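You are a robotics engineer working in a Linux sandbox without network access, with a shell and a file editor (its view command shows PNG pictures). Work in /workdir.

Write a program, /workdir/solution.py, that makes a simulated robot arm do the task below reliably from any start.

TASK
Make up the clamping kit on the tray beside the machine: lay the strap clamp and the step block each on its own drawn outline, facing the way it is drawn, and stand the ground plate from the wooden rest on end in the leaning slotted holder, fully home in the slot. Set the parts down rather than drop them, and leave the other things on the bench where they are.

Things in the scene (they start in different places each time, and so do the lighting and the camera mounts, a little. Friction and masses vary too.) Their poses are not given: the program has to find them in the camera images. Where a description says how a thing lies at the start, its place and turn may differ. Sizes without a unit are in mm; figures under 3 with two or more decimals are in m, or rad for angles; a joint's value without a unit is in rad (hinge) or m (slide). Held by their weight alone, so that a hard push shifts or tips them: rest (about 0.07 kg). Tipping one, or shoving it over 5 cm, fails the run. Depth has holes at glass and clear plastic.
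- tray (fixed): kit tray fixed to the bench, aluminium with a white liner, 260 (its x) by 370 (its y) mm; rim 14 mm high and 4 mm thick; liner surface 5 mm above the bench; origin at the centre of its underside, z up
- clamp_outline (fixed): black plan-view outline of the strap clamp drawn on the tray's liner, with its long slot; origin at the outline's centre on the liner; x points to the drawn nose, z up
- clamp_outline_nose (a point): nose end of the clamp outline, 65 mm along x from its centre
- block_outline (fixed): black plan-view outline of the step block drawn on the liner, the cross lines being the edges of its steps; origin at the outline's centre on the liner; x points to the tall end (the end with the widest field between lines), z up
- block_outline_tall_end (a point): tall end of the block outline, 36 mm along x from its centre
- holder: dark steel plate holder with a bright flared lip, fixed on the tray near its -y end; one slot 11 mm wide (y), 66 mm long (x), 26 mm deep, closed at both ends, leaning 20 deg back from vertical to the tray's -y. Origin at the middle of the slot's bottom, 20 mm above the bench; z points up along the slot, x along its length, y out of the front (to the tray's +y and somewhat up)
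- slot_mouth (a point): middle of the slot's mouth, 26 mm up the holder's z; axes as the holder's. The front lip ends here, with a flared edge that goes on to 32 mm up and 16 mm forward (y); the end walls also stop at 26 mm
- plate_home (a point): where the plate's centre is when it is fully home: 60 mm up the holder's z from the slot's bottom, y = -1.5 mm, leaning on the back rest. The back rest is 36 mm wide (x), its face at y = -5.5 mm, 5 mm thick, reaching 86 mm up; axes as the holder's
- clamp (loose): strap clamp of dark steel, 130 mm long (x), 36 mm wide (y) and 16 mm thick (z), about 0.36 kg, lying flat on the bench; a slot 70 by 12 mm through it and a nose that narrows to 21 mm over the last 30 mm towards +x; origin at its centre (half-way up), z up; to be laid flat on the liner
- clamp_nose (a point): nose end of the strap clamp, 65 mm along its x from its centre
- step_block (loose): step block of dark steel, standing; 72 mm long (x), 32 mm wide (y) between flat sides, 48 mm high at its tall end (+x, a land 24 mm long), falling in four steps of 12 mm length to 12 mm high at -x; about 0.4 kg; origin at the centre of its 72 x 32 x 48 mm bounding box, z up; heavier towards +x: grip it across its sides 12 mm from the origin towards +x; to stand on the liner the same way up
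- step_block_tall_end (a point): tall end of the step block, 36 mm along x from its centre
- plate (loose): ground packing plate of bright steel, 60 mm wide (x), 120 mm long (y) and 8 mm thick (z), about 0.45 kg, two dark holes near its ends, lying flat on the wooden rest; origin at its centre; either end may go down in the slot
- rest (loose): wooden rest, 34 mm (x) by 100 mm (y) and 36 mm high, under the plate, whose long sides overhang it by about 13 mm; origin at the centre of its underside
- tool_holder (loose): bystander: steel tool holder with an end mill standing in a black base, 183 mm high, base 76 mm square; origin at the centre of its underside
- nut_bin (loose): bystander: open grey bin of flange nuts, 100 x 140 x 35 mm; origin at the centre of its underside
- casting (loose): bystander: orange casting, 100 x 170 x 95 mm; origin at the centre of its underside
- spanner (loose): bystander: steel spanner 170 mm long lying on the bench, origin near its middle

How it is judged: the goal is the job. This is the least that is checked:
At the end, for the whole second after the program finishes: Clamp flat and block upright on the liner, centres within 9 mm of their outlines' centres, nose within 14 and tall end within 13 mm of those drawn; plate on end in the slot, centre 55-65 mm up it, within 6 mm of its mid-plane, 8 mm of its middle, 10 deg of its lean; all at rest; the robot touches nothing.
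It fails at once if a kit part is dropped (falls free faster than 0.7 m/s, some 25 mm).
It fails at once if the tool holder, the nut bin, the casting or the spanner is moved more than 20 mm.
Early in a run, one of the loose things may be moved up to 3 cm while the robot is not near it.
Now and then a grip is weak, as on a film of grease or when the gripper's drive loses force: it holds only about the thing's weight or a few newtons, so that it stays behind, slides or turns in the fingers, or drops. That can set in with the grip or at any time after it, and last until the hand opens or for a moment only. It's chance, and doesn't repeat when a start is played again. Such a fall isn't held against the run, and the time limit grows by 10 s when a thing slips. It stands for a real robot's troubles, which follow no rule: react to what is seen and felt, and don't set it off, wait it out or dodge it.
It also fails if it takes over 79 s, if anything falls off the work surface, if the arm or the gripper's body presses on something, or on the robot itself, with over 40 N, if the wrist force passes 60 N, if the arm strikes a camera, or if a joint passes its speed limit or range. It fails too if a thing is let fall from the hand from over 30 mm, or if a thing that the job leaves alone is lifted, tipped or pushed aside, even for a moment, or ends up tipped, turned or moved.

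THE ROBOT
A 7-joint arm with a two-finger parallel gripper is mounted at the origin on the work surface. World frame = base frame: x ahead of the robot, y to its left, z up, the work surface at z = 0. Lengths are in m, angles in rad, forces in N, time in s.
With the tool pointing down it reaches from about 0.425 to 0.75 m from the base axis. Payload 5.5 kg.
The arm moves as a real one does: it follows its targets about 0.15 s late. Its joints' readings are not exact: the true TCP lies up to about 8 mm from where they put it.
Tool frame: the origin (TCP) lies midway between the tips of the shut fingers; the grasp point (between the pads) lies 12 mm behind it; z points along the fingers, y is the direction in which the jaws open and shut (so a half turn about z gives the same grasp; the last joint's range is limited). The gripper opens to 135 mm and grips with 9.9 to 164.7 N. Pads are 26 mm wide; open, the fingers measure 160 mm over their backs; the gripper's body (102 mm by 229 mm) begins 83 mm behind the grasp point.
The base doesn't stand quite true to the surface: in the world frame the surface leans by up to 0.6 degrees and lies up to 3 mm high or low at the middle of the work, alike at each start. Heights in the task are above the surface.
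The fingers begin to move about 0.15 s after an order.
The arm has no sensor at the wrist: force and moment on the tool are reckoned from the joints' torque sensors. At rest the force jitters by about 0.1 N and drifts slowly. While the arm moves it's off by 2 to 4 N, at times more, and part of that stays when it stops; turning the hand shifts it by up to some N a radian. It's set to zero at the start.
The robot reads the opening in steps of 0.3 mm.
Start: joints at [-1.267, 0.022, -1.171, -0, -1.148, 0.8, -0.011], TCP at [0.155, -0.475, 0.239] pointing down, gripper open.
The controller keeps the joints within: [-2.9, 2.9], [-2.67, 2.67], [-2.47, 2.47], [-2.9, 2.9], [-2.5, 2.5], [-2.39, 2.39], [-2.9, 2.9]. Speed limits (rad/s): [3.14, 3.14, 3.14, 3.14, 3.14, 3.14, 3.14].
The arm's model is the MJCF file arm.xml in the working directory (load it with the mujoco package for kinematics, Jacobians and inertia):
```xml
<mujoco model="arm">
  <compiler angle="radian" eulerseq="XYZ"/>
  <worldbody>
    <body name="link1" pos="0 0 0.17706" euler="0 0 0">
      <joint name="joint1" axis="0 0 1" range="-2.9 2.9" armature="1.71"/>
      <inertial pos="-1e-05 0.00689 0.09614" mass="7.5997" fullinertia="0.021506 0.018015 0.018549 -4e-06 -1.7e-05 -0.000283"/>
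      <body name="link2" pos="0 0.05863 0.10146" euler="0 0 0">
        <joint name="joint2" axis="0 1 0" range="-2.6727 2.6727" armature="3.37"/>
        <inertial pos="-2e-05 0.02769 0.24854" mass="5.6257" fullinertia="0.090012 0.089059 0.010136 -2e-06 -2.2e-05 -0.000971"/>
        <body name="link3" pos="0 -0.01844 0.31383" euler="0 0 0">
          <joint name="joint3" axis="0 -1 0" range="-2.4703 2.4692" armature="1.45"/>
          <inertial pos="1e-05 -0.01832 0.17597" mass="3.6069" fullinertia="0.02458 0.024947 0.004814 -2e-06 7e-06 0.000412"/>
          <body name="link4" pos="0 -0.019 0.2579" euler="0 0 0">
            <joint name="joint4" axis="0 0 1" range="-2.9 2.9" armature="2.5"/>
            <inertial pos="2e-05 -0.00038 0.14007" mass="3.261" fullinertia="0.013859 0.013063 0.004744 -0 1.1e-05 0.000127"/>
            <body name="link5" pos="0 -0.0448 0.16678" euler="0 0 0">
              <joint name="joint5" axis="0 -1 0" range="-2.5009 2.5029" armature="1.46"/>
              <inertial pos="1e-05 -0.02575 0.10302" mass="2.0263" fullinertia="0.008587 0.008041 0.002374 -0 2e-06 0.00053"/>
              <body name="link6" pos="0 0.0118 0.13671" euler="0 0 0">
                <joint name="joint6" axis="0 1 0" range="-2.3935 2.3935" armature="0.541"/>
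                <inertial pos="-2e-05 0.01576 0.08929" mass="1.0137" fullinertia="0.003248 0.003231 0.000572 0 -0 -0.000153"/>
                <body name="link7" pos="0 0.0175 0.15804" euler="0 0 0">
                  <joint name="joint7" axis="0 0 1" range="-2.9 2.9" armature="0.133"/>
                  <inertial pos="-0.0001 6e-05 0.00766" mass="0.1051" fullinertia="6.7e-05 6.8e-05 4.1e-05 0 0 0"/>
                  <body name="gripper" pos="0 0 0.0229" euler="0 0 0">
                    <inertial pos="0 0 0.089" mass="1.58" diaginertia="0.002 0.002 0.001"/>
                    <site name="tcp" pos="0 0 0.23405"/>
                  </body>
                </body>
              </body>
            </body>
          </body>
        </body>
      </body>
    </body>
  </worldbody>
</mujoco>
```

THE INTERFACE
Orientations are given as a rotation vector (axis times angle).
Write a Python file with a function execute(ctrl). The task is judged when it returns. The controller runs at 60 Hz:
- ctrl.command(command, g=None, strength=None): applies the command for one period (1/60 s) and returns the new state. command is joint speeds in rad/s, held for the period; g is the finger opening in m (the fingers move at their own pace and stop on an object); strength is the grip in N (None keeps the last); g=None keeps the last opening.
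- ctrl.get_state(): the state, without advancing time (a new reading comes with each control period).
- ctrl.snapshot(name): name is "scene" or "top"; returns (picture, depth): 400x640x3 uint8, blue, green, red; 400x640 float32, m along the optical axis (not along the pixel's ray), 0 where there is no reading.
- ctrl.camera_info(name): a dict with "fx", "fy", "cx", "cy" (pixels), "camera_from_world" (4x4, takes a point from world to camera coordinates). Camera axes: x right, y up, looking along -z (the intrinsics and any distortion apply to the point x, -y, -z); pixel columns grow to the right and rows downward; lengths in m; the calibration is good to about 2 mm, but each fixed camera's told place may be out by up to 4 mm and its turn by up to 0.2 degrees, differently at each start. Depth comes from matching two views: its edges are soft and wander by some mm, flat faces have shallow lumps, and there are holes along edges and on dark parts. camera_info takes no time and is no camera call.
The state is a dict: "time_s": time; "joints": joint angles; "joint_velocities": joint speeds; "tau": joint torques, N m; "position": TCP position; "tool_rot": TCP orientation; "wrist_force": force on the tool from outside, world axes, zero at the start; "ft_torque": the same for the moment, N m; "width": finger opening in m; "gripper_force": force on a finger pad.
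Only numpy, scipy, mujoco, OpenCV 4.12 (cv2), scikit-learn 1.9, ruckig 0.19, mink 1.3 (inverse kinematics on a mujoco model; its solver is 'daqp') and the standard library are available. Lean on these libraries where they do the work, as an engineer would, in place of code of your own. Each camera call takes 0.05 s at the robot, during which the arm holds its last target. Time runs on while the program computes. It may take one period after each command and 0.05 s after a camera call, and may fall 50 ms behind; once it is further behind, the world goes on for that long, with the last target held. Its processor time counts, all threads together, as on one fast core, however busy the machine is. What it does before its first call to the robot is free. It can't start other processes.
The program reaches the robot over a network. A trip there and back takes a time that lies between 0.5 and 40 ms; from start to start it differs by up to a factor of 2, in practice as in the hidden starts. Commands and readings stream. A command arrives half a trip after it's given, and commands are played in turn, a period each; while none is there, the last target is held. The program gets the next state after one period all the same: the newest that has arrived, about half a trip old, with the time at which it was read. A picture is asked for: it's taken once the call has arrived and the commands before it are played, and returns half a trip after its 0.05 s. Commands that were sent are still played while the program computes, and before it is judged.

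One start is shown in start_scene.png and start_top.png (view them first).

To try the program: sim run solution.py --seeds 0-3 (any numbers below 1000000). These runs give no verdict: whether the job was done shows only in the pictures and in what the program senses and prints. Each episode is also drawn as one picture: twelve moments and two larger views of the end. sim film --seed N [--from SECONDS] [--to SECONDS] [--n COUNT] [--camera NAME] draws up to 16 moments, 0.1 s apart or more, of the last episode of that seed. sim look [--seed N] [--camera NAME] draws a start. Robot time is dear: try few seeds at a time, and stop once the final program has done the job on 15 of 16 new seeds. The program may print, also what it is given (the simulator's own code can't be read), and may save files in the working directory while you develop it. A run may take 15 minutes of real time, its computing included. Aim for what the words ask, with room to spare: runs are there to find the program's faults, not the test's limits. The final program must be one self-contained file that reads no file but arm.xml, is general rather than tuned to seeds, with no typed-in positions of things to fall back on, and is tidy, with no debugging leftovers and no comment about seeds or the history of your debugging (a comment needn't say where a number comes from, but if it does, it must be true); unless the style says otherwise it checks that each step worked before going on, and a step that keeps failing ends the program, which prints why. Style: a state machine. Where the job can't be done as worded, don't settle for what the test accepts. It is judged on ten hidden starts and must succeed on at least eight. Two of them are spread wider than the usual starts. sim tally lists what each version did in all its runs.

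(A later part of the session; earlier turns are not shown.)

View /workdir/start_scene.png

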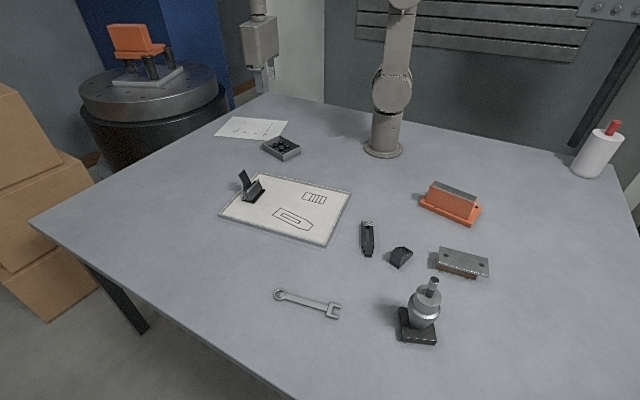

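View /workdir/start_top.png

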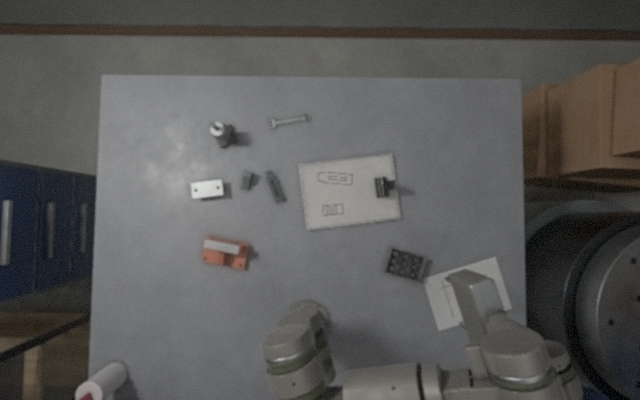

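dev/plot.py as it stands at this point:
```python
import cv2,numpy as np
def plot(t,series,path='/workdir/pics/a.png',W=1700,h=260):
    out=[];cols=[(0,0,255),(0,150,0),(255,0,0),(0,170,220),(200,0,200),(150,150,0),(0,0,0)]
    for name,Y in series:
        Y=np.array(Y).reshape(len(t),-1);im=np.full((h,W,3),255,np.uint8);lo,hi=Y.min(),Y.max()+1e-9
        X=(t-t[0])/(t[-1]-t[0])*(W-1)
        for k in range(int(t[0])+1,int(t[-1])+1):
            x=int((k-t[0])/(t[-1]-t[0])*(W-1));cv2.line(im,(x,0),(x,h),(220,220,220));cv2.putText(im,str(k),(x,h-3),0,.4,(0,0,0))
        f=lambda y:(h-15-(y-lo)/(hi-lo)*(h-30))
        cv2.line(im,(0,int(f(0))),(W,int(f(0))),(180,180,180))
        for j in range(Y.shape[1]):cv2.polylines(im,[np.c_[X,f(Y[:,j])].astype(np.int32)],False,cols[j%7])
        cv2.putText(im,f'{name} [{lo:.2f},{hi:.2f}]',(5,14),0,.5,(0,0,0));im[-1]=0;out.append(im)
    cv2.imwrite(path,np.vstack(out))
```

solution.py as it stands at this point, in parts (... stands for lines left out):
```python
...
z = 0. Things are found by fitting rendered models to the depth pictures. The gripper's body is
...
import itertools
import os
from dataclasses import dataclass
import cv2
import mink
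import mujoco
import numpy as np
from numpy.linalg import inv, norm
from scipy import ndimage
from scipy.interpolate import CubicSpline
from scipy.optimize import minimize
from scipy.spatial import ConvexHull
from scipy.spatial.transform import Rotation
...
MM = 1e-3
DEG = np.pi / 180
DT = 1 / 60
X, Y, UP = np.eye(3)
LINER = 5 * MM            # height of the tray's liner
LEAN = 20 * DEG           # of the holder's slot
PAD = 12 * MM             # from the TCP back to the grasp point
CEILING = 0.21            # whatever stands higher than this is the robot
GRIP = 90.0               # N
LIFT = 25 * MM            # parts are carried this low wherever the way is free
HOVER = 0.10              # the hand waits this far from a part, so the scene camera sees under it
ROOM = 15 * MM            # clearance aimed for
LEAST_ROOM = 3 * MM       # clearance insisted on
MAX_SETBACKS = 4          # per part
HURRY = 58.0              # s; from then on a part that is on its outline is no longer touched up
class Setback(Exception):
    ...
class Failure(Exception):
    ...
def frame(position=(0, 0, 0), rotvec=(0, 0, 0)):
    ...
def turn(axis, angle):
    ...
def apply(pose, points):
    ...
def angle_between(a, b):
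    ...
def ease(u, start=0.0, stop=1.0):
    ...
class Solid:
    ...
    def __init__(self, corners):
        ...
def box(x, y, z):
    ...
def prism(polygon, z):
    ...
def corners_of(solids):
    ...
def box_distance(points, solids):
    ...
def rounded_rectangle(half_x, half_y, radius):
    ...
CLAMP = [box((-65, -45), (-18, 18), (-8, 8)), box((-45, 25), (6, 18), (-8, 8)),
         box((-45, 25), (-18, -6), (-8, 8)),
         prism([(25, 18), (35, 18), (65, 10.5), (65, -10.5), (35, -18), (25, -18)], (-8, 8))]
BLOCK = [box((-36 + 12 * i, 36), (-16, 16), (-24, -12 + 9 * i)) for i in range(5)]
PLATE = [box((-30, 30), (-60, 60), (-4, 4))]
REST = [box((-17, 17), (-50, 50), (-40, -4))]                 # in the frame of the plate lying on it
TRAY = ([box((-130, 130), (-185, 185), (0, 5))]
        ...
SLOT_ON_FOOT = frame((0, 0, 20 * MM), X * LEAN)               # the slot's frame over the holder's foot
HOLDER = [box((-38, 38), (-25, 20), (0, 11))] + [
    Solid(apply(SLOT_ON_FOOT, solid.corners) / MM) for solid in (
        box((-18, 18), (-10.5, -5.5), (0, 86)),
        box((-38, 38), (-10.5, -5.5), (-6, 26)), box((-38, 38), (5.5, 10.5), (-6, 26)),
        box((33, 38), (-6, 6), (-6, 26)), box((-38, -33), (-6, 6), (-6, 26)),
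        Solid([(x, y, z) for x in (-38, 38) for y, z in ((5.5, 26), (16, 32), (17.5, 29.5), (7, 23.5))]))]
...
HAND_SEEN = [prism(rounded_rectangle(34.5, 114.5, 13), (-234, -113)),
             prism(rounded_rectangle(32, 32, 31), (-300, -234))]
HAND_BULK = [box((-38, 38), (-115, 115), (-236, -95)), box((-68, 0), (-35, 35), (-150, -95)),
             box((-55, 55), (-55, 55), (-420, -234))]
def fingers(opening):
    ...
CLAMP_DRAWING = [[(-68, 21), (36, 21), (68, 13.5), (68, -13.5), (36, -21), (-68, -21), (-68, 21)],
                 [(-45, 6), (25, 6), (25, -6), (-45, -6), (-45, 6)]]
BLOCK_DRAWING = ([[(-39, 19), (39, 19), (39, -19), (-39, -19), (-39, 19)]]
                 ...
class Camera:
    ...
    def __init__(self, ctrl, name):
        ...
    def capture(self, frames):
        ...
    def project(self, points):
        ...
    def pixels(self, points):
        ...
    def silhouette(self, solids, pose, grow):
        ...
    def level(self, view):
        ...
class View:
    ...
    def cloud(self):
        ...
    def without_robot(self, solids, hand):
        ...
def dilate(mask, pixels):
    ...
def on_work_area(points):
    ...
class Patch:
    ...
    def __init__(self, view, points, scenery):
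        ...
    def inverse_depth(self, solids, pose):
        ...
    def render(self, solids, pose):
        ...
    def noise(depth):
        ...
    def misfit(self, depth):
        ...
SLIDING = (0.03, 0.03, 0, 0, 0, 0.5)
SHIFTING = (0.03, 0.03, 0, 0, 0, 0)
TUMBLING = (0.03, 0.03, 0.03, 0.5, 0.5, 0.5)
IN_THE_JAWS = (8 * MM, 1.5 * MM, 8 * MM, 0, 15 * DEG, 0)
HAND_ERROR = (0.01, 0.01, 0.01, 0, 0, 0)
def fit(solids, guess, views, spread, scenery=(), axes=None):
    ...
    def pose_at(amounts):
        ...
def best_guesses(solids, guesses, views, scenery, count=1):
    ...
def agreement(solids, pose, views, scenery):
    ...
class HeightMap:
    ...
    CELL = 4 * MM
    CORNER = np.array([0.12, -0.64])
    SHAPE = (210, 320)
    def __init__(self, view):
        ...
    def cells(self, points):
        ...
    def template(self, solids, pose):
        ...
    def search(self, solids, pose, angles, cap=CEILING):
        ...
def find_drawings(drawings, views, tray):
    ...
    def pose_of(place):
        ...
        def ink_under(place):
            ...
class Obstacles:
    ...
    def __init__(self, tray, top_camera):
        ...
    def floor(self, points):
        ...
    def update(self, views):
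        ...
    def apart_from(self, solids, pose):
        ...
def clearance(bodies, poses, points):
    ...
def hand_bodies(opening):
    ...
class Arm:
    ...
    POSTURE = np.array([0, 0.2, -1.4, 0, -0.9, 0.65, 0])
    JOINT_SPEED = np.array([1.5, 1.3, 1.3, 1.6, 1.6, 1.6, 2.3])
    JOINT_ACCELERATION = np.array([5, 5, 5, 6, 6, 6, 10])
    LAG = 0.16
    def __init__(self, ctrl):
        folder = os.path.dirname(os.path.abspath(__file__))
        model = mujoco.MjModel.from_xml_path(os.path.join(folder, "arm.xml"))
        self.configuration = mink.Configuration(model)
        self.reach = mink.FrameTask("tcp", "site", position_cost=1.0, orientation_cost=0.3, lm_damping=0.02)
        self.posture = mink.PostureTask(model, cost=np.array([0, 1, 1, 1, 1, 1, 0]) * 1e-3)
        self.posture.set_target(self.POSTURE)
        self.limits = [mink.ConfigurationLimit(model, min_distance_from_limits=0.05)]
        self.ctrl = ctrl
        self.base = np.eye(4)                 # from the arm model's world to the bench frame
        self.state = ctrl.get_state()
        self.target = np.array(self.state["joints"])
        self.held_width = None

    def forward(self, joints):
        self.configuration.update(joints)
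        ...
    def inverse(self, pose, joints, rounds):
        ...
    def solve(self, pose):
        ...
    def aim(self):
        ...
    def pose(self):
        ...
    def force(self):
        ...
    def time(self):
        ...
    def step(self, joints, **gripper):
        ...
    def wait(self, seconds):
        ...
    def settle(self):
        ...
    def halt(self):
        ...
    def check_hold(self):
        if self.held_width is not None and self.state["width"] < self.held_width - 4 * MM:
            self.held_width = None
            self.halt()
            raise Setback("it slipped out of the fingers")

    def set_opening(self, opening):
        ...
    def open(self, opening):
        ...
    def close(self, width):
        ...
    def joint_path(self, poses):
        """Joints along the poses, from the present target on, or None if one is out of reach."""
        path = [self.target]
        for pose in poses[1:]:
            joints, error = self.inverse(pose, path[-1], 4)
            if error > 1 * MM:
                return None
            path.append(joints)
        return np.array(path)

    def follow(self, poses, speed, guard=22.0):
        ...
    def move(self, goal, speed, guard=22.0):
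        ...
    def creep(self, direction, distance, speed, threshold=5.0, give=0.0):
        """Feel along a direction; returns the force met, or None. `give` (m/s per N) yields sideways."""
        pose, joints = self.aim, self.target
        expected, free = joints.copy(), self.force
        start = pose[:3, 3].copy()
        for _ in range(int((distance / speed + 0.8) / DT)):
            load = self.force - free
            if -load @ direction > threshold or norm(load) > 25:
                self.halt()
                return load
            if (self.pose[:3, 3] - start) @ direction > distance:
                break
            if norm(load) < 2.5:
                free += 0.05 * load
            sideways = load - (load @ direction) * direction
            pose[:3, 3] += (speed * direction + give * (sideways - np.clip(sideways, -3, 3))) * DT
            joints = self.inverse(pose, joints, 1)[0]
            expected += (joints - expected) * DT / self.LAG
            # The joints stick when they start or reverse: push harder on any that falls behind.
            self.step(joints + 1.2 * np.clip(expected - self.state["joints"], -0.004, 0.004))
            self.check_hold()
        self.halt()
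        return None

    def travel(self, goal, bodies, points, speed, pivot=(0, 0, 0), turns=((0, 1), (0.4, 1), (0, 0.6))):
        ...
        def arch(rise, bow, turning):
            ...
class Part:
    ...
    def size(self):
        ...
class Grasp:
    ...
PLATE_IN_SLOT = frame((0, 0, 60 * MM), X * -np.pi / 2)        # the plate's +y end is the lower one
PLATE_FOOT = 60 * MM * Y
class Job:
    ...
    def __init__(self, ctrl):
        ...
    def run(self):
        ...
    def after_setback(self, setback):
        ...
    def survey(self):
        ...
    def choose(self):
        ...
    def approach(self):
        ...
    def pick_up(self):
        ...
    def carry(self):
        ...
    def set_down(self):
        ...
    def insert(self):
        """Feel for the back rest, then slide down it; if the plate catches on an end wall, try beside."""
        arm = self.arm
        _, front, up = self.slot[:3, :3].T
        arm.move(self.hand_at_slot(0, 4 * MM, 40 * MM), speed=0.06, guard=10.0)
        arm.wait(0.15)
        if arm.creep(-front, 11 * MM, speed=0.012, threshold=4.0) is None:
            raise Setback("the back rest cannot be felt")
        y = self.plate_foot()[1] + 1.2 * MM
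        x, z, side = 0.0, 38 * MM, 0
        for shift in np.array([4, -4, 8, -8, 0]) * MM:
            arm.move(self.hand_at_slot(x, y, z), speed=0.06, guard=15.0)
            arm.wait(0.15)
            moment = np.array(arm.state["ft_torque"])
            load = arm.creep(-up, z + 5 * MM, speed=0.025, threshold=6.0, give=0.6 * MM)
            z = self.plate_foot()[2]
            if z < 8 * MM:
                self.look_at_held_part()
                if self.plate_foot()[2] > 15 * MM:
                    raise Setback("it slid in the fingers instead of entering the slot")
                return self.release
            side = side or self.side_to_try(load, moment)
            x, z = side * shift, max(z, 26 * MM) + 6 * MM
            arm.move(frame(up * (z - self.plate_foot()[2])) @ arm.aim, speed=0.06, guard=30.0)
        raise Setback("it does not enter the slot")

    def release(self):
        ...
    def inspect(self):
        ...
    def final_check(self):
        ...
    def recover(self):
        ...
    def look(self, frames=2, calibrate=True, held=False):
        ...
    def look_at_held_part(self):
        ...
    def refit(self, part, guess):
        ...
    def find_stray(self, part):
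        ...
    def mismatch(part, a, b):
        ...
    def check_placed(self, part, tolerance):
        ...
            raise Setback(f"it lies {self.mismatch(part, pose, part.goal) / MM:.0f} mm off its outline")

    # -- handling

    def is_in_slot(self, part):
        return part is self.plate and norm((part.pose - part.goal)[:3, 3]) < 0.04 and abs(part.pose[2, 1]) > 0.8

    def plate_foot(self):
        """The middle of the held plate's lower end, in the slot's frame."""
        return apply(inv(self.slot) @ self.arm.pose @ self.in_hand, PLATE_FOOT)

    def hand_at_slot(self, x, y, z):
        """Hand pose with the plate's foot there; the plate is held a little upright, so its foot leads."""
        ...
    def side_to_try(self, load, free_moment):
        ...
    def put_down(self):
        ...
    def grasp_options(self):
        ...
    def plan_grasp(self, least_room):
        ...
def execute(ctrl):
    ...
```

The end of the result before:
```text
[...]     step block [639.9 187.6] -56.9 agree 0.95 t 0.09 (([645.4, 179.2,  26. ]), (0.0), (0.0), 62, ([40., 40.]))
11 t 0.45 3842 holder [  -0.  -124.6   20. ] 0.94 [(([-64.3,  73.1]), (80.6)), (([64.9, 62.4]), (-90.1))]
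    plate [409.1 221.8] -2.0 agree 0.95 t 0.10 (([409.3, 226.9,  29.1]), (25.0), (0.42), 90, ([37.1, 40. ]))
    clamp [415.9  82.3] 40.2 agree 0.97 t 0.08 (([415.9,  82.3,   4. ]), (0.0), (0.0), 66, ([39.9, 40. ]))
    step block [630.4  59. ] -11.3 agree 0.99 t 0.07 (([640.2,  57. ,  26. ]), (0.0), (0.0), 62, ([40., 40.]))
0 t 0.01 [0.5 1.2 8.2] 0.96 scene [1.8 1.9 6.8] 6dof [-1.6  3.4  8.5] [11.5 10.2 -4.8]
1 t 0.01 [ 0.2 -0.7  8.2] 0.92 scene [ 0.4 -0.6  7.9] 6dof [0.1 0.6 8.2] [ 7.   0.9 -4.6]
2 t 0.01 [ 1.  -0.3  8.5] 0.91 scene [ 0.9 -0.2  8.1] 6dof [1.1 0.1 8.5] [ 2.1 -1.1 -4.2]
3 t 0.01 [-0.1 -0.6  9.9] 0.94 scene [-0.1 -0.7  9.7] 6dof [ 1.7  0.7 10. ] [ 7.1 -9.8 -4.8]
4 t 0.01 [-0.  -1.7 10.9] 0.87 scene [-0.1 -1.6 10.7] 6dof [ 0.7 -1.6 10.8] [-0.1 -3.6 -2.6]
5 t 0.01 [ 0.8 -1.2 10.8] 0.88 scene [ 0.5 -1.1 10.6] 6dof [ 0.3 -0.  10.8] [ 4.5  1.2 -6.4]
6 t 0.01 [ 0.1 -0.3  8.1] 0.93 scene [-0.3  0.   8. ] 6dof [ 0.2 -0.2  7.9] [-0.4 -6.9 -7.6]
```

```bash
cd /workdir; mkdir -p logs; cat > dev/w.py <<'E'
import sys;sys.path[:0]=['/workdir']
import numpy as np,pickle,time,traceback
import solution as S
from solution import *
np.set_printoptions(precision=1,suppress=True,linewidth=200)
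yaw=lambda T:round(float(np.degrees(np.arctan2(T[1,0],T[0,0]))),1)
rv=lambda T:np.degrees(Rotation.from_matrix(T[:3,:3]).as_rotvec())
class Spy:
    def __init__(s,c):s.c=c;s.log=[];s.shots=[]
    def __getattr__(s,n):return getattr(s.c,n)
    def command(s,*a,**k):
        st=s.c.command(*a,**k);s.log.append(np.r_[st['time_s'],st['position'],st['wrist_force'],st['ft_torque'],st['width'],st['gripper_force']]);return st
def instrument(ctrl,cls=Job):
    spy=Spy(ctrl);j=cls(spy);a=j.arm;j.dump=[];tl=[]
    def wrap(o,n,after=None,before=None):
        f=getattr(o,n)
        def g(*x,**k):
            if before:before(*x,**k)
            r=f(*x,**k)
            if after:after(r,*x,**k)
            return r
        setattr(o,n,g)
    for n in'choose approach pick_up carry set_down insert release inspect recover'.split():
        wrap(j,n,before=lambda n=n:tl.append(f'{n}@{a.time:.1f}'))
    def look(r,*x,**k):
        j.dump.append(dict(t=a.time,hand=a.pose,width=a.state['width'],in_hand=j.in_hand,part=j.part.name,pose=j.part.pose,held=k.get('held'),views=[(v.depth,v.grey.astype(np.float16)) for v in j.views]))
        if not k.get('held'):print(f'  {a.time:.1f} look offset',(a.pose-a0@np.linalg.inv(a.base)@a.pose)[:3,3]*1e3) if V else 0
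    wrap(j,'look',look)
    def sv(r):
        nonlocal a0;a0=a.base.copy()
    a0=None;wrap(j,'survey',sv)
    def creep(r,d,*x,**k):
        if j.in_hand is None:return
        if j.part is j.plate:print(f'  {a.time:.1f} creep',r,'foot',j.plate_foot()*1e3)
        else:print(f'  {a.time:.1f} creep',r,'off goal',(a.pose@j.in_hand-j.part.goal)[:3,3]*1e3)
    wrap(a,'creep',creep)
    f0=S.fit
    def fit(solids,guess,views,spread,scenery=(),axes=None):
        r=f0(solids,guess,views,spread,scenery,axes)
        if spread is IN_THE_JAWS:
            d=inv(axes)@r@inv(guess)@axes;print(f'  {a.time:.1f} held {j.part.name}',d[:3,3]*1e3,rv(d),'agree %.2f'%agreement(solids,r,views,scenery))
        return r
    S.fit=fit
    def cp(r,p,tol):
        d=inv(p.goal)@p.pose;print(f'  {a.time:.1f} placed {p.name}',d[:3,3]*1e3,rv(d),'agree %.2f'%agreement(p.solids,p.pose,j.views,j.scenery))
    wrap(j,'check_placed',cp)
    def rf(r,p,g):
        if V or r is None or j.mismatch(p,r,g)>.004:print(f'  {a.time:.1f} refit {p.name}',None if r is None else((r-g)[:3,3]*1e3,rv(r@inv(g)),'%.2f'%agreement(p.solids,r,j.views,j.scenery)))
    wrap(j,'refit',rf)
    def done():
        print(' '.join(tl) if V else '')
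        k=time.time_ns()//10**6%10**9
        pickle.dump(dict(log=np.array(spy.log),dump=j.dump[-18:],cams=[(c.pose,c.focal,c.centre) for c in j.cameras],scenery=[T for s,T in j.scenery or []],goals=[p.goal for p in j.parts],ground=j.ground.height),open(f'/workdir/logs/{k}.pkl','wb'));print('log',k)
    return j,done
V=True
def execute(ctrl):
    j,done=instrument(ctrl)
    try:j.run()
    except Exception:traceback.print_exc()
    done()
E
sim run dev/w.py --seeds 1-1
```

```text
seed 1: ran (41.84 s, 1.18 s of it while the program computed)
  peaks (forces smoothed over 0.04 s; joint_speed as a share of its limit): {'wrist_N': 12.62, 'joint_speed': 0.71}
  printed:
      9.4 look offset [ 0.8 -0.6  7.7]
      9.4 refit plate (array([-0.3, -0.2,  0. ]), array([ 0.,  0., -1.]), '0.89')
      15.3 held plate [-0.1  0.8  3.4] [ 0.  -0.8 -0. ] agree 0.86
      16.5 creep [-0.4  3.4  2.8] foot [ 0.8 -0.1 40.2]
      18.7 creep [ 1.1 -2.9  9.2] foot [-0.3 -0.5 -0.2]
      19.0 held plate [0.  0.5 2.9] [-0.  -1.6  0. ] agree 0.89
      20.6 look offset [1.5 3.  6.5]
      20.6 placed plate [ 1.   1.3 -1. ] [ 0.9 -0.   0. ] agree 0.91
      23.0 look offset [1.6 1.4 7. ]
      23.0 refit clamp (array([-10. , -18.9,   0. ]), array([ 0. ,  0. , -0.3]), '0.95')
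      24.0 look offset [1.8 1.2 6.8]
      24.0 refit clamp (array([0.2, 0.5, 0. ]), array([0. , 0. , 0.4]), '0.95')
      28.5 held clamp [ 2.6 -0.8  0.4] [-0.  3. -0.] agree 0.94
      29.8 creep [-3.1 -1.  15.5] off goal [ 0.3 -0.3  1.6]
      31.4 look offset [0.8 2.8 6.8]
      31.4 refit clamp (array([ 3.4, -1.9,  0. ]), array([-0., -0.,  1.]), '0.93')
      31.4 placed clamp [-2.7 -3.3  0. ] [-0.  0.  1.] agree 0.93
      33.2 look offset [ 2.9 -0.   5.9]
      33.2 refit step block (array([0.1, 0. , 0. ]), array([0., 0., 0.]), '0.97')
      37.5 held step block [-1.9 -2.5  2.3] [-0.  -0.5  0. ] agree 0.99
      38.8 creep [-3.4  2.8 22.7] off goal [ 1.  -0.9  0.7]
      40.4 look offset [1.6 3.  6. ]
      40.4 refit step block (array([3.3, 2. , 0. ]), array([-0. , -0. ,  1.5]), '0.96')
      40.4 placed step block [-0.3  4.4  0. ] [ 0.1 -0.1  1.5] agree 0.96
      40.4 placed plate [ 1.3  2.2 -0.7] [0.6 0.  0. ] agree 0.95
      40.4 refit clamp (array([0.1, 0. , 0. ]), array([-0. , -0. , -0.5]), '0.92')
      40.4 placed clamp [-2.6 -3.5  0. ] [-0.   0.   0.4] agree 0.92
      40.4 refit step block (array([ 0., -0.,  0.]), array([-0. ,  0. , -0.1]), '0.96')
      40.4 placed step block [-0.3  4.5  0. ] [ 0.1 -0.1  1.5] agree 0.96
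    Kit made up and checked after 40.4 s.
    choose@0.0 approach@0.0 pick_up@9.4 carry@12.0 insert@15.3 release@19.0 inspect@20.1 choose@20.6 approach@20.6 pick_up@24.0 carry@26.5 set_down@28.5 release@29.8 inspect@30.8 choose@31.4 approach@31.4 pick_up@33.2 carry@35.6 set_down@37.5 release@38.8 inspect@39.9 choose@40.4
    log 215491853
seed 1 drawn, picture: /workdir/pics/film_16_1.png
1 run
```

View /workdir/pics/film_16_1.png

```bash
cd /workdir; cat > dev/show.py <<'E'
import sys;sys.path[:0]=['/workdir/dev','/workdir']
import pickle,numpy as np,cv2
from plot import plot
from solution import *
d=pickle.load(open(f'logs/{sys.argv[1]}.pkl','rb'));L=d['log']
if len(sys.argv)>2:L=L[(L[:,0]>float(sys.argv[2]))&(L[:,0]<float(sys.argv[3]))]
plot(L[:,0],[('pos',(L[:,1:4]-L[0,1:4])*1e3),('F',L[:,4:7]),('M',L[:,7:10]),('w',L[:,10]*1e3),('gf',L[:,11])])
def pr(P,i):
    T,f,c=d['cams'][i];l=apply(inv(T),P);return l[...,:2]/l[...,2:]*f+c
x,y=np.meshgrid(np.arange(-.14,.14,.0004),np.arange(.16,-.04,-.0004));uv=pr(apply(d['scenery'][0],np.dstack([x,y,x*0+.005])),1).astype(np.float32)
g=d['dump'][-1]['views'][1][1].astype(np.float32)/2
ims=[cv2.remap(g,uv,None,cv2.INTER_LINEAR)]
t=[]
for e in [e for e in d['dump'] if e['held']][:4]:
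    for i in(0,1):
        u,v=pr(e['hand'][:3,3],i).astype(int);a=e['views'][i][1].astype(np.float32)/2;a=a*np.where(e['views'][i][0]>0,1,.7)
        t.append(cv2.resize(a[v-31:v+31,u-31:u+31],(250,250),interpolation=0))
while len(t)<8:t.append(np.zeros((250,250)))
ims.append(np.vstack([np.hstack(t[::2]),np.hstack(t[1::2])]))
cv2.imwrite('pics/b.png',np.hstack([i[:500] for i in ims]).clip(0,255).astype(np.uint8))
E
python3 dev/show.py 215491853
```

View /workdir/pics/a.png

View /workdir/pics/b.png

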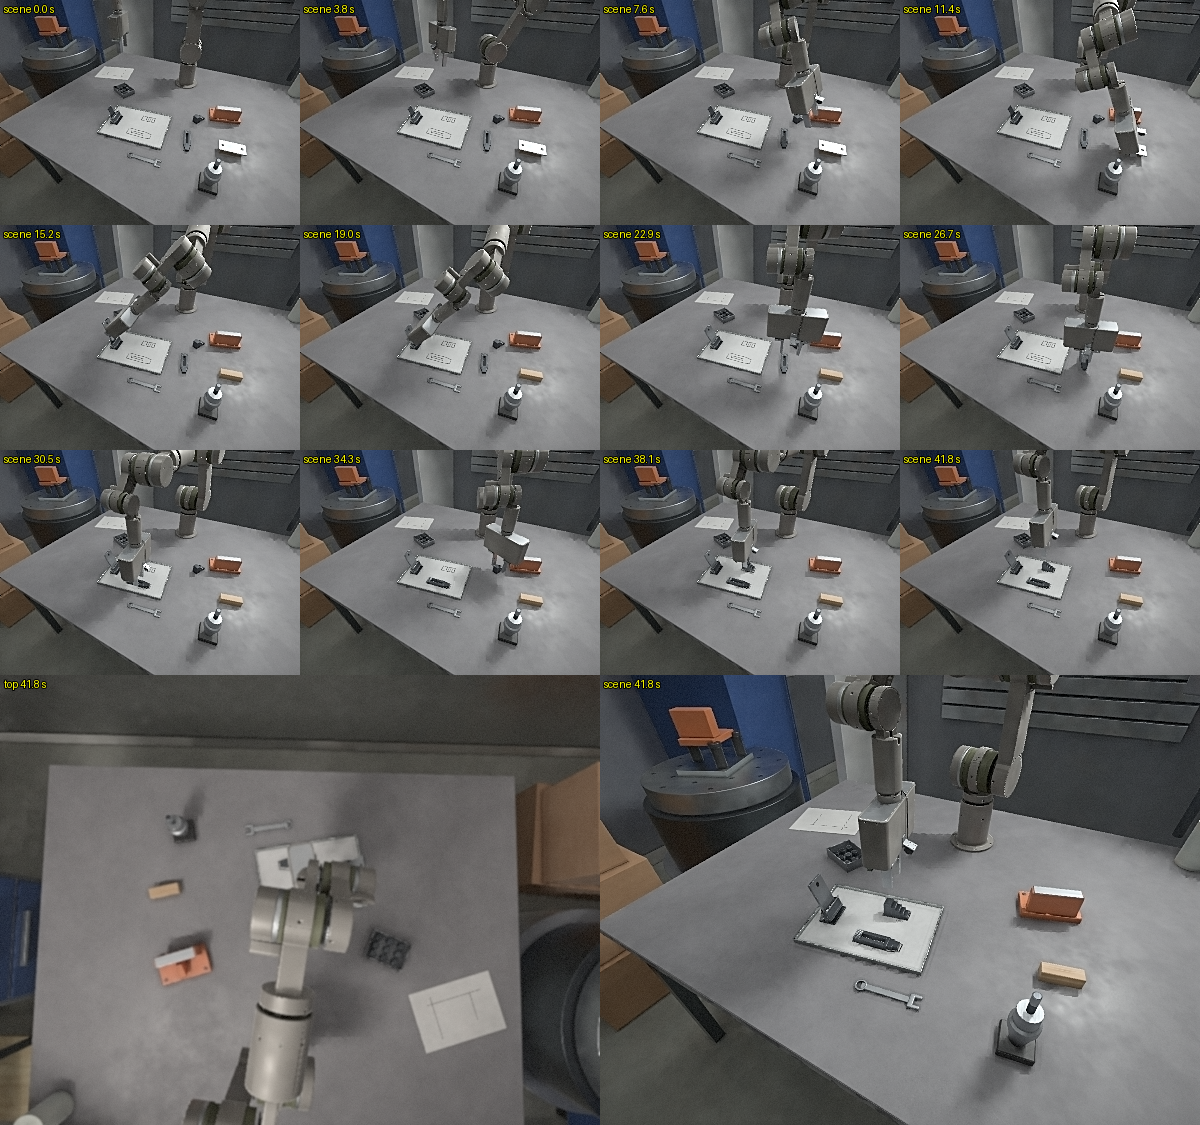

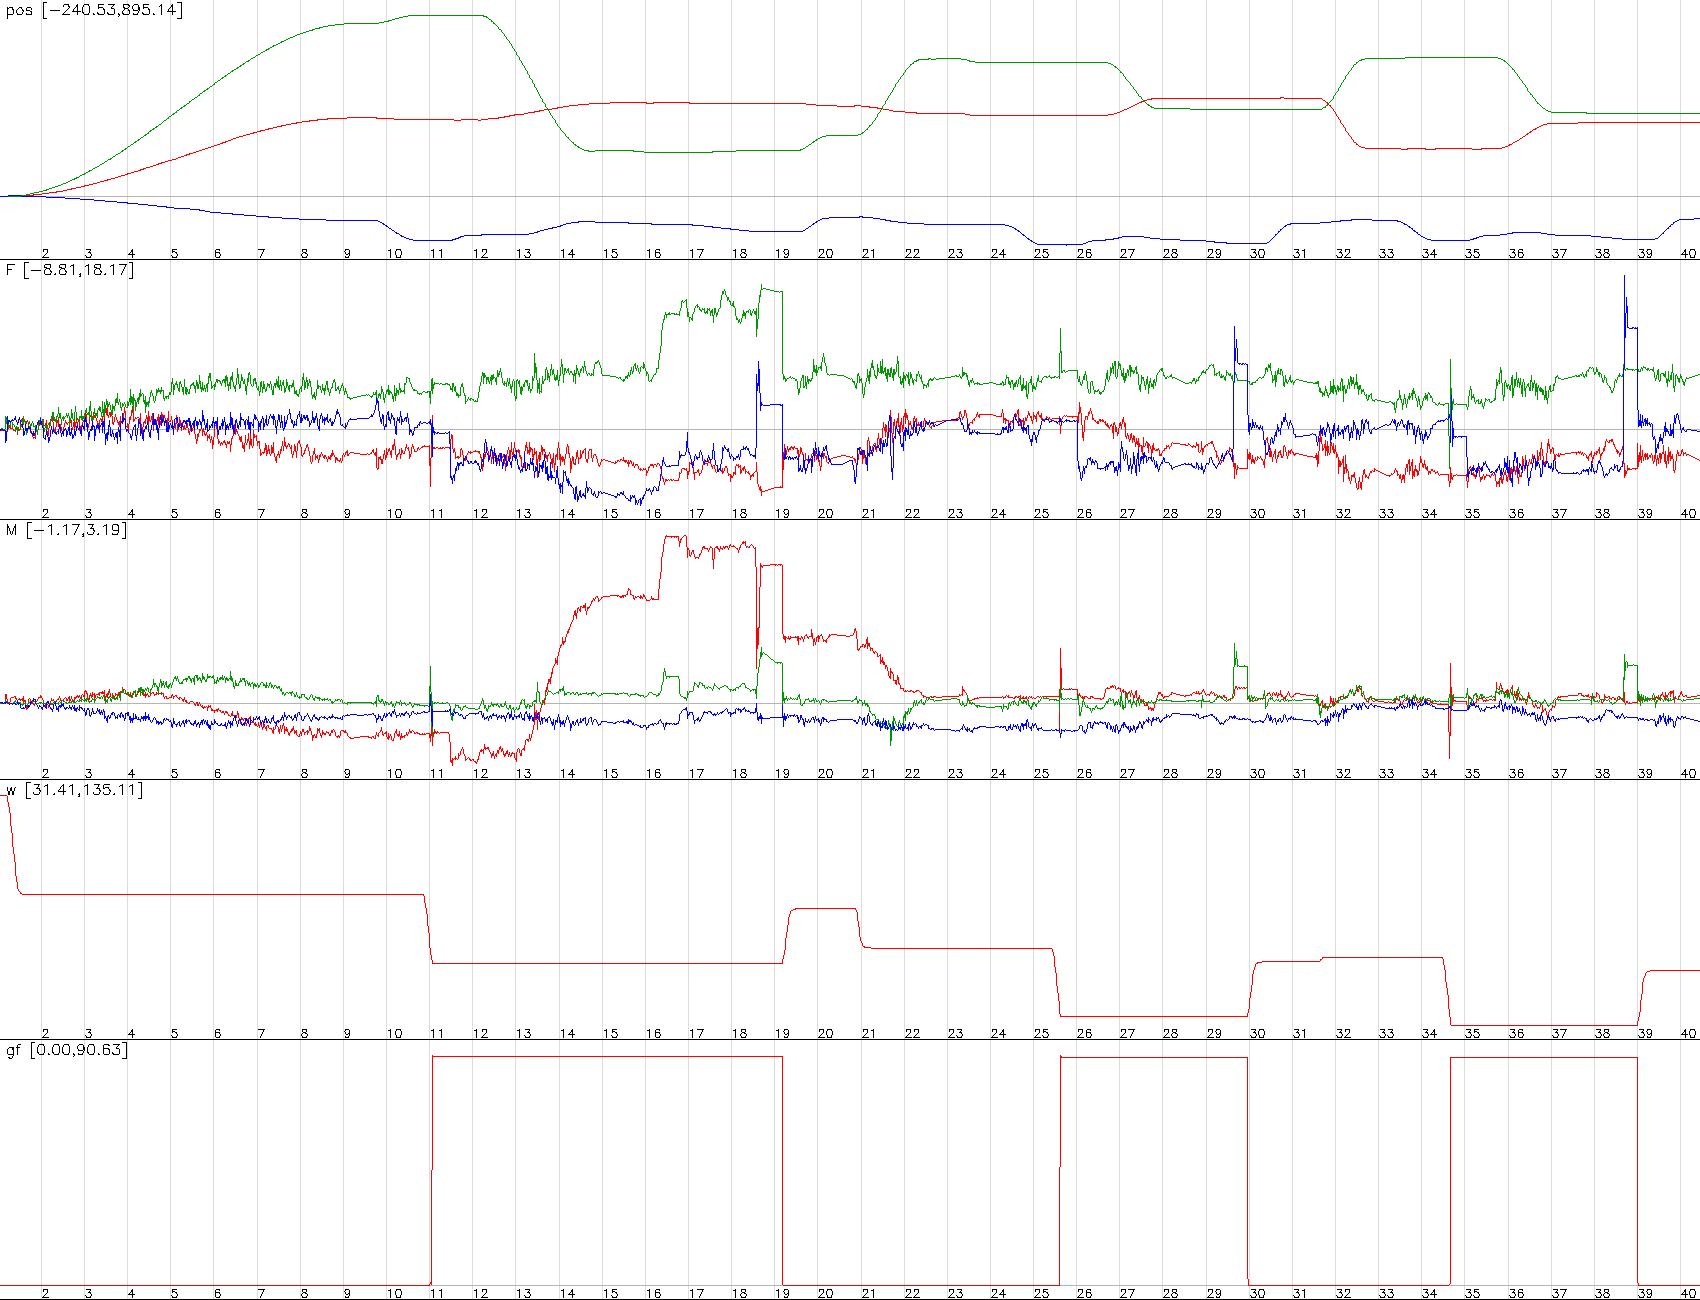

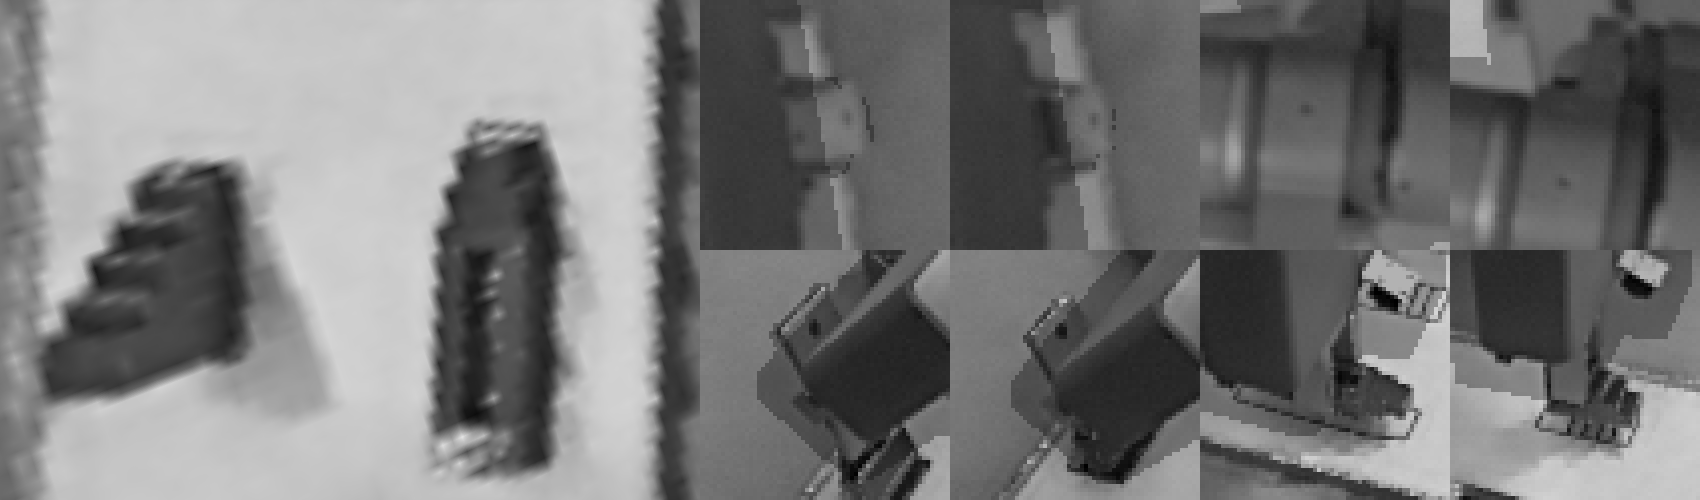

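```bash
cd /workdir; python3 - <<'E'
s=open('solution.py').read()
def rep(a,b):
    global s
    assert s.count(a)==1,a
    s=s.replace(a,b)
rep('''        path = [self.target]
        for pose in poses[1:]:
            joints, error = self.inverse(pose, path[-1], 4)
            if error > 1 * MM:
                return None
            path.append(joints)
        return np.array(path)
''','''        path = [self.inverse(poses[0], self.target, 12)[0]]
        for pose in poses[1:]:
            joints, error = self.inverse(pose, path[-1], 4)
            if error > 1 * MM:
                return None
            path.append(joints)
        return path + np.outer(1 - ease(np.linspace(0, 1, len(path))), self.target - path[0])
''')
rep('''        self.held_width = None

    def forward''','''        self.held_width = None
        self.first_touch = None               # the hand's pose where the last creep began to feel a load

    def forward''')
rep('''                free += 0.05 * load
''','''                free += 0.05 * load
            if -load @ direction < 1.5:
                self.first_touch = self.pose
''')
rep("y = self.plate_foot()[1] + 1.2 * MM","y = self.plate_foot(arm.first_touch)[1] + 1.2 * MM")
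s=s.replace("self.plate_foot()","self.plate_foot(arm.pose)")
rep("def plate_foot(self):","def plate_foot(self, hand):")
rep("inv(self.slot) @ self.arm.pose @ self.in_hand","inv(self.slot) @ hand @ self.in_hand")
open('solution.py','w').write(s)
s=open('dev/w.py').read()
s=s.replace("j.plate_foot()","j.plate_foot(a.pose)")
s=s.replace("views=[(v.depth,v.grey.astype(np.float16)) for v in j.views]","views=[(v.depth,v.grey.astype(np.float16)) for v in raw[-2:]],masked=[np.packbits(v.depth>0) for v in j.views]")
s=s.replace("    def look(r","    raw=[]\n    for c in j.cameras:wrap(c,'capture',lambda r,*x:raw.append(r))\n    def look(r")
open('dev/w.py','w').write(s)
E
sim run dev/w.py --seeds 2-5 | sed 's/array//g'
```

```text
seed 2: ran (43.89 s, 1.58 s of it while the program computed)
  peaks (forces smoothed over 0.04 s; joint_speed as a share of its limit): {'wrist_N': 18.57, 'joint_speed': 0.71}
  printed:
      3.8 look offset [-0.5 -0.4  7.2]
      3.8 refit plate (([-0.6, -0.8,  0. ]), ([0. , 0. , 0.2]), '0.96')
      9.8 held plate [0.3 0.6 2. ] [-0.  -0.7  0. ] agree 0.96
      11.0 creep [0.5 3.8 2.2] foot [ 0.8 -0.5 40. ]
      13.3 creep [-1.3 -3.8  6.8] foot [ 0.8 -0.7 -2. ]
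      13.6 held plate [-0.2  0.5 -1.4] [ 0.  -7.5  0. ] agree 0.95
    13.6 s, plate: it has shifted in the fingers
      15.2 look offset [0.2 1.8 7.6]
      15.2 placed plate [-0.2  2.6 -1.9] [1.8 0.  0. ] agree 0.95
      17.2 look offset [-1.3 -0.4  8.3]
      17.2 refit clamp (([-1.1,  0.1,  0. ]), ([0. , 0. , 0.2]), '0.98')
    19.5 s, clamp: it slipped out of the fingers
      21.4 look offset [-1.6 -0.4  8.3]
      21.4 refit clamp (([1.8, 0.4, 0.4]), ([0.3, 1. , 0.7]), '0.97')
      22.3 look offset [-1.4 -0.1  8.6]
      22.3 refit clamp (([-0.3, -0.3, -0. ]), ([-0.2, -0.7,  0.2]), '0.97')
      26.9 held clamp [1.6 0.2 0.1] [-0.   0.5  0. ] agree 0.92
      28.1 creep [-0.3  1.  10.3] off goal [ 0.6 -0.9  0.5]
      29.7 look offset [-0.6  1.4  7.3]
      29.7 refit clamp (([ 0.5, -1. ,  0. ]), ([ 0. , -0. ,  0.1]), '0.92')
      29.7 placed clamp [-1.4 -1.7  0. ] [-0.1  0.1  0.1] agree 0.92
      32.3 look offset [-1.5 -0.3  9.3]
      32.3 refit step block (([ 9.2, 26.7,  0. ]), ([ 0. ,  0. , -0.1]), '0.98')
      34.3 look offset [-1.6 -0.8  8.5]
      34.3 refit step block (([-0.1,  0. ,  0. ]), ([0. , 0. , 0.4]), '1.00')
      39.6 held step block [-2.8 -1.1  1.9] [-0.  -0.9  0. ] agree 0.99
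      40.9 creep [-2.   1.1 28.8] off goal [ 0.7 -0.4  1. ]
      42.5 look offset [0.6 1.9 6.7]
      42.5 refit step block (([2.1, 1.8, 0. ]), ([0. , 0. , 1.6]), '0.99')
      42.5 placed step block [-2.1  2.2  0. ] [ 0.1 -0.   1.7] agree 0.99
      42.5 placed plate [ 0.7  0.6 -1.6] [ 1.6 -0.  -0. ] agree 0.88
      42.5 refit clamp (([ 0.2, -0.5,  0. ]), ([-0. ,  0. ,  0.7]), '0.88')
      42.5 placed clamp [-1.7 -2.1  0. ] [-0.1  0.1  0.8] agree 0.88
      42.5 refit step block (([0., 0., 0.]), ([ 0., -0., -0.]), '0.99')
      42.5 placed step block [-2.1  2.2  0. ] [ 0.1 -0.   1.7] agree 0.99
    Kit made up and checked after 42.5 s.
    choose@0.0 approach@0.0 pick_up@3.8 carry@6.3 insert@9.8 release@13.6 inspect@14.7 choose@15.2 approach@15.2 pick_up@17.2 recover@19.5 choose@21.4 approach@21.4 pick_up@22.3 carry@24.7 set_down@26.9 release@28.1 inspect@29.2 choose@29.7 approach@29.7 pick_up@34.3 carry@36.8 set_down@39.6 release@40.9 inspect@41.9 choose@42.5
    log 215604978
seed 3: ran (40.12 s, 2.2 s of it while the program computed)
  peaks (forces smoothed over 0.04 s; joint_speed as a share of its limit): {'wrist_N': 14.9, 'joint_speed': 0.72}
  printed:
      6.2 look offset [-0.1 -4.   7.8]
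      6.2 refit plate (([0.2, 0.1, 0. ]), ([0. , 0. , 0.3]), '0.91')
      14.3 held plate [-1.2 -0.2  1.3] [-0.  -0.5  0. ] agree 0.95
      15.7 creep [-0.8  4.5  2.2] foot [ 0.6 -2.1 40.1]
      17.9 creep [-3.  -5.1  6.2] foot [-0.4 -2.   2.2]
      18.1 held plate [-0.6  0.4  0.6] [ 0.  -3.3 -0. ] agree 0.96
      19.7 look offset [ 1.3 -0.   8.3]
      19.7 placed plate [ 1.8  0.4 -1.4] [ 1.3 -0.  -0. ] agree 0.95
      21.6 look offset [ 0.5 -1.4  7.3]
      21.6 refit step block (([0.8, 0.4, 0. ]), ([ 0. ,  0. , -1.5]), '0.96')
      25.9 held step block [ 0.8 -1.8  0.3] [0.  1.2 0. ] agree 0.98
      27.2 creep [-1.1 -0.6  9.6] off goal [ 0.8 -0.2  0.1]
      28.8 look offset [1.3 0.7 7.6]
      28.8 refit step block (([ 1.9, -1.7,  0. ]), ([-0. ,  0. ,  2.4]), '0.99')
      28.8 placed step block [2.  2.6 0. ] [ 0.1 -0.   2.4] agree 0.99
      30.9 look offset [ 0.4 -1.8  7.2]
      30.9 refit clamp (([-20. ,   1.1,   0. ]), ([0. , 0. , 0.6]), '0.93')
      35.8 held clamp [ 3.4 -0.5  3.2] [-0.  -1.2 -0. ] agree 0.91
      37.2 creep [-3.3  1.2 14.6] off goal [ 0.3 -0.1  1.1]
      38.7 look offset [0.8 1.  8.1]
      38.7 refit clamp (([ 1.7, -3.3,  0. ]), ([0., 0., 1.]), '0.97')
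      38.7 placed clamp [-3.1 -2.4  0. ] [-0.  0.  1.] agree 0.97
      38.7 placed plate [ 1.  -1.6 -1.6] [ 1.5  0.  -0. ] agree 0.87
      38.7 refit clamp (([-0. , -0.1,  0. ]), ([ 0.,  0., -0.]), '0.97')
      38.7 placed clamp [-3.2 -2.4  0. ] [-0.  0.  1.] agree 0.97
      38.7 refit step block (([ 1., -1.,  0.]), ([-0. ,  0. , -1.5]), '0.96')
      38.7 placed step block [3.  3.7 0. ] [ 0.1 -0.   0.9] agree 0.96
    Kit made up and checked after 38.7 s.
    choose@0.0 approach@0.0 pick_up@6.2 carry@9.3 insert@14.3 release@18.1 inspect@19.2 choose@19.7 approach@19.7 pick_up@21.6 carry@24.0 set_down@25.9 release@27.2 inspect@28.3 choose@28.8 approach@28.8 pick_up@30.9 carry@33.6 set_down@35.8 release@37.2 inspect@38.2 choose@38.7
    log 215598261
seed 4: ran (45.81 s, 2.08 s of it while the program computed)
  peaks (forces smoothed over 0.04 s; joint_speed as a share of its limit): {'wrist_N': 35.34, 'joint_speed': 0.56}
  printed:
      4.8 look offset [-3.2 -0.7  9.7]
      4.8 refit plate (([-0.6,  0.4,  0. ]), ([0. , 0. , 0.2]), '0.93')
      10.8 held plate [1.1 0.4 0.9] [-0.   0.9  0. ] agree 0.92
      12.1 creep [0.8 4.7 0.5] foot [ 0.7 -1.7 39.8]
      14.4 creep [-2.6 -8.2 12.2] foot [ 0.5 -1.4 -2. ]
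      14.7 held plate [ 3.4  0.3 -0.6] [0.  0.6 0. ] agree 0.96
      16.4 look offset [-1.8  1.   8.1]
      16.4 placed plate [ 1.  -0.2 -0.6] [ 0.6 -0.   0. ] agree 0.96
      19.1 look offset [-2.8  0.1  9.9]
      19.1 refit step block (([-0.8,  0.1,  0. ]), ([0. , 0. , 1.1]), '0.99')
      23.4 held step block [ 2.5  1.2 -1.1] [ 0.  -2.2  0. ] agree 0.92
      24.7 creep [-1.2  2.4 23.3] off goal [ 0.2 -0.2 -0.3]
      26.3 look offset [-2.6  0.5  8.1]
      26.3 refit step block (([1.5, 0.8, 0. ]), ([-0. , -0. , -0.6]), '0.89')
      26.3 placed step block [-0.9  1.6  0. ] [ 0.  -0.  -0.6] agree 0.89
      28.0 look offset [-2.6 -0.2  8.8]
      28.0 refit clamp (([-8.4, 15.8,  0. ]), ([0. , 0. , 0.8]), '0.94')
      29.6 look offset [-2.   0.8  7.4]
      29.6 refit clamp (([-0. , -0.1,  0. ]), ([0. , 0. , 0.4]), '0.93')
      34.4 held clamp [-1.8  0.5 -0.3] [-0.   0.2  0. ] agree 0.94
      35.7 creep [-4.1 -1.7 18. ] off goal [-0.2 -0.8 -0.4]
      37.3 look offset [-1.6  1.3  7.2]
      37.3 refit clamp (([0.6, 0.6, 0. ]), ([0., 0., 0.]), '0.88')
      37.3 placed clamp [-0.1 -0.5  0. ] [-0.   0.1  0.1] agree 0.88
    37.3 s, plate: it is not in the holder
      38.9 look offset [-2.2  1.6  7.3]
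      38.9 refit plate (([-2.2, -2.9,  4.8]), ([-1.8, -1.7, -0.6]), '0.93')
      42.4 look offset [-2.5  1.   7.4]
      42.4 refit plate (([ 2.3,  2.7, -5.6]), ([ 1.3,  2.6, -3. ]), '0.94')
    44.3 s, plate: the hand ran into something
    Stopped after 44.5 s: cannot put down.
    choose@0.0 approach@0.0 pick_up@4.8 carry@7.4 insert@10.8 release@14.7 inspect@15.7 choose@16.4 approach@16.4 pick_up@19.1 carry@21.6 set_down@23.4 release@24.7 inspect@25.8 choose@26.3 approach@26.3 pick_up@29.6 carry@32.3 set_down@34.4 release@35.7 inspect@36.8 choose@37.3 recover@37.3 choose@38.9 approach@38.9 pick_up@42.4 recover@44.3
    log 215603109
seed 5: ran (36.87 s, 1.84 s of it while the program computed)
  peaks (forces smoothed over 0.04 s; joint_speed as a share of its limit): {'wrist_N': 40.47, 'joint_speed': 0.57}
  printed:
      4.2 look offset [-0.3 -2.3  8.4]
      4.2 refit plate (([-1.6, -0.5,  0. ]), ([ 0. ,  0. , -0.2]), '0.89')
      10.2 held plate [-0.  -0.4  1.4] [ 0.   0.1 -0. ] agree 0.90
      11.7 creep [-1.1  7.   2.6] foot [ 1.2 -3.1 40.1]
      14.0 creep [ 0.5  5.  11.5] foot [ 1.1 -3.2 -0.9]
      14.3 held plate [-0.6  0.4 -0.1] [-0.  -2.9  0. ] agree 0.89
      15.8 look offset [1.6 0.2 7.9]
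      15.8 placed plate [ 1.4  1.  -1.3] [ 1.3 -0.  -0. ] agree 0.90
      18.2 look offset [-0.3 -1.3  8.4]
      18.2 refit step block (([-0.5,  0.2,  0. ]), ([0. , 0. , 0.3]), '0.92')
      22.7 held step block [-2.8 -1.8  1.6] [ 0.  -0.8  0. ] agree 0.97
      24.0 creep [-3.1  1.9 18.2] off goal [ 1.  -0.2  0.2]
      25.6 look offset [0.7 0.4 8.5]
      25.6 refit step block (([2.6, 1.5, 0. ]), ([-0. , -0. ,  0.3]), '0.98')
      25.6 placed step block [-2.   3.2  0. ] [ 0.1 -0.   0.4] agree 0.98
    25.6 s, clamp: there is no room to grasp it
      26.3 look offset [ 0.6 -0.   9.4]
      26.3 refit clamp (([ 18.7, -13.9,  -0.2]), ([-0.5,  0. ,  0.2]), '0.91')
      28.1 look offset [ 0.  -0.6  9.4]
      28.1 refit clamp (([-1.2, -0. ,  0.2]), ([-0.8, -0.2,  0.5]), '0.97')
      32.5 held clamp [ 2.8 -0.   1.9] [-0.  -0.2  0. ] agree 0.87
      33.8 creep [-2.2  0.2 14.4] off goal [ 0.7 -0.2 -0.5]
      35.4 look offset [ 1.1 -0.   8. ]
      35.4 refit clamp (([ 1. , -1.4,  0. ]), ([-0. , -0. , -1.6]), '0.94')
      35.4 placed clamp [-1. -2.  0.] [-0.1  0.  -1.6] agree 0.94
      35.4 placed plate [ 1.2  2.4 -1.3] [ 1.3 -0.  -0. ] agree 0.89
      35.4 refit clamp (([-0.,  0.,  0.]), ([-0. , -0. , -0.1]), '0.94')
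      35.4 placed clamp [-1. -2.  0.] [-0.1  0.  -1.7] agree 0.94
      35.4 refit step block (([-0.4, -0.5,  0. ]), ([0., 0., 0.]), '0.96')
      35.4 placed step block [-1.5  2.9  0. ] [ 0.1 -0.   0.4] agree 0.96
    Kit made up and checked after 35.4 s.
    choose@0.0 approach@0.0 pick_up@4.2 carry@6.8 insert@10.2 release@14.3 inspect@15.3 choose@15.8 approach@15.8 pick_up@18.2 carry@20.6 set_down@22.7 release@24.0 inspect@25.1 choose@25.6 recover@25.6 choose@26.3 approach@26.3 pick_up@28.1 carry@30.6 set_down@32.5 release@33.8 inspect@34.9 choose@35.4
    log 215597971
seed 2 drawn, picture: /workdir/pics/film_20_2.png
seed 3 drawn, picture: /workdir/pics/film_20_3.png
seed 4 drawn, picture: /workdir/pics/film_20_4.png
seed 5 drawn, picture: /workdir/pics/film_20_5.png
4 run
```

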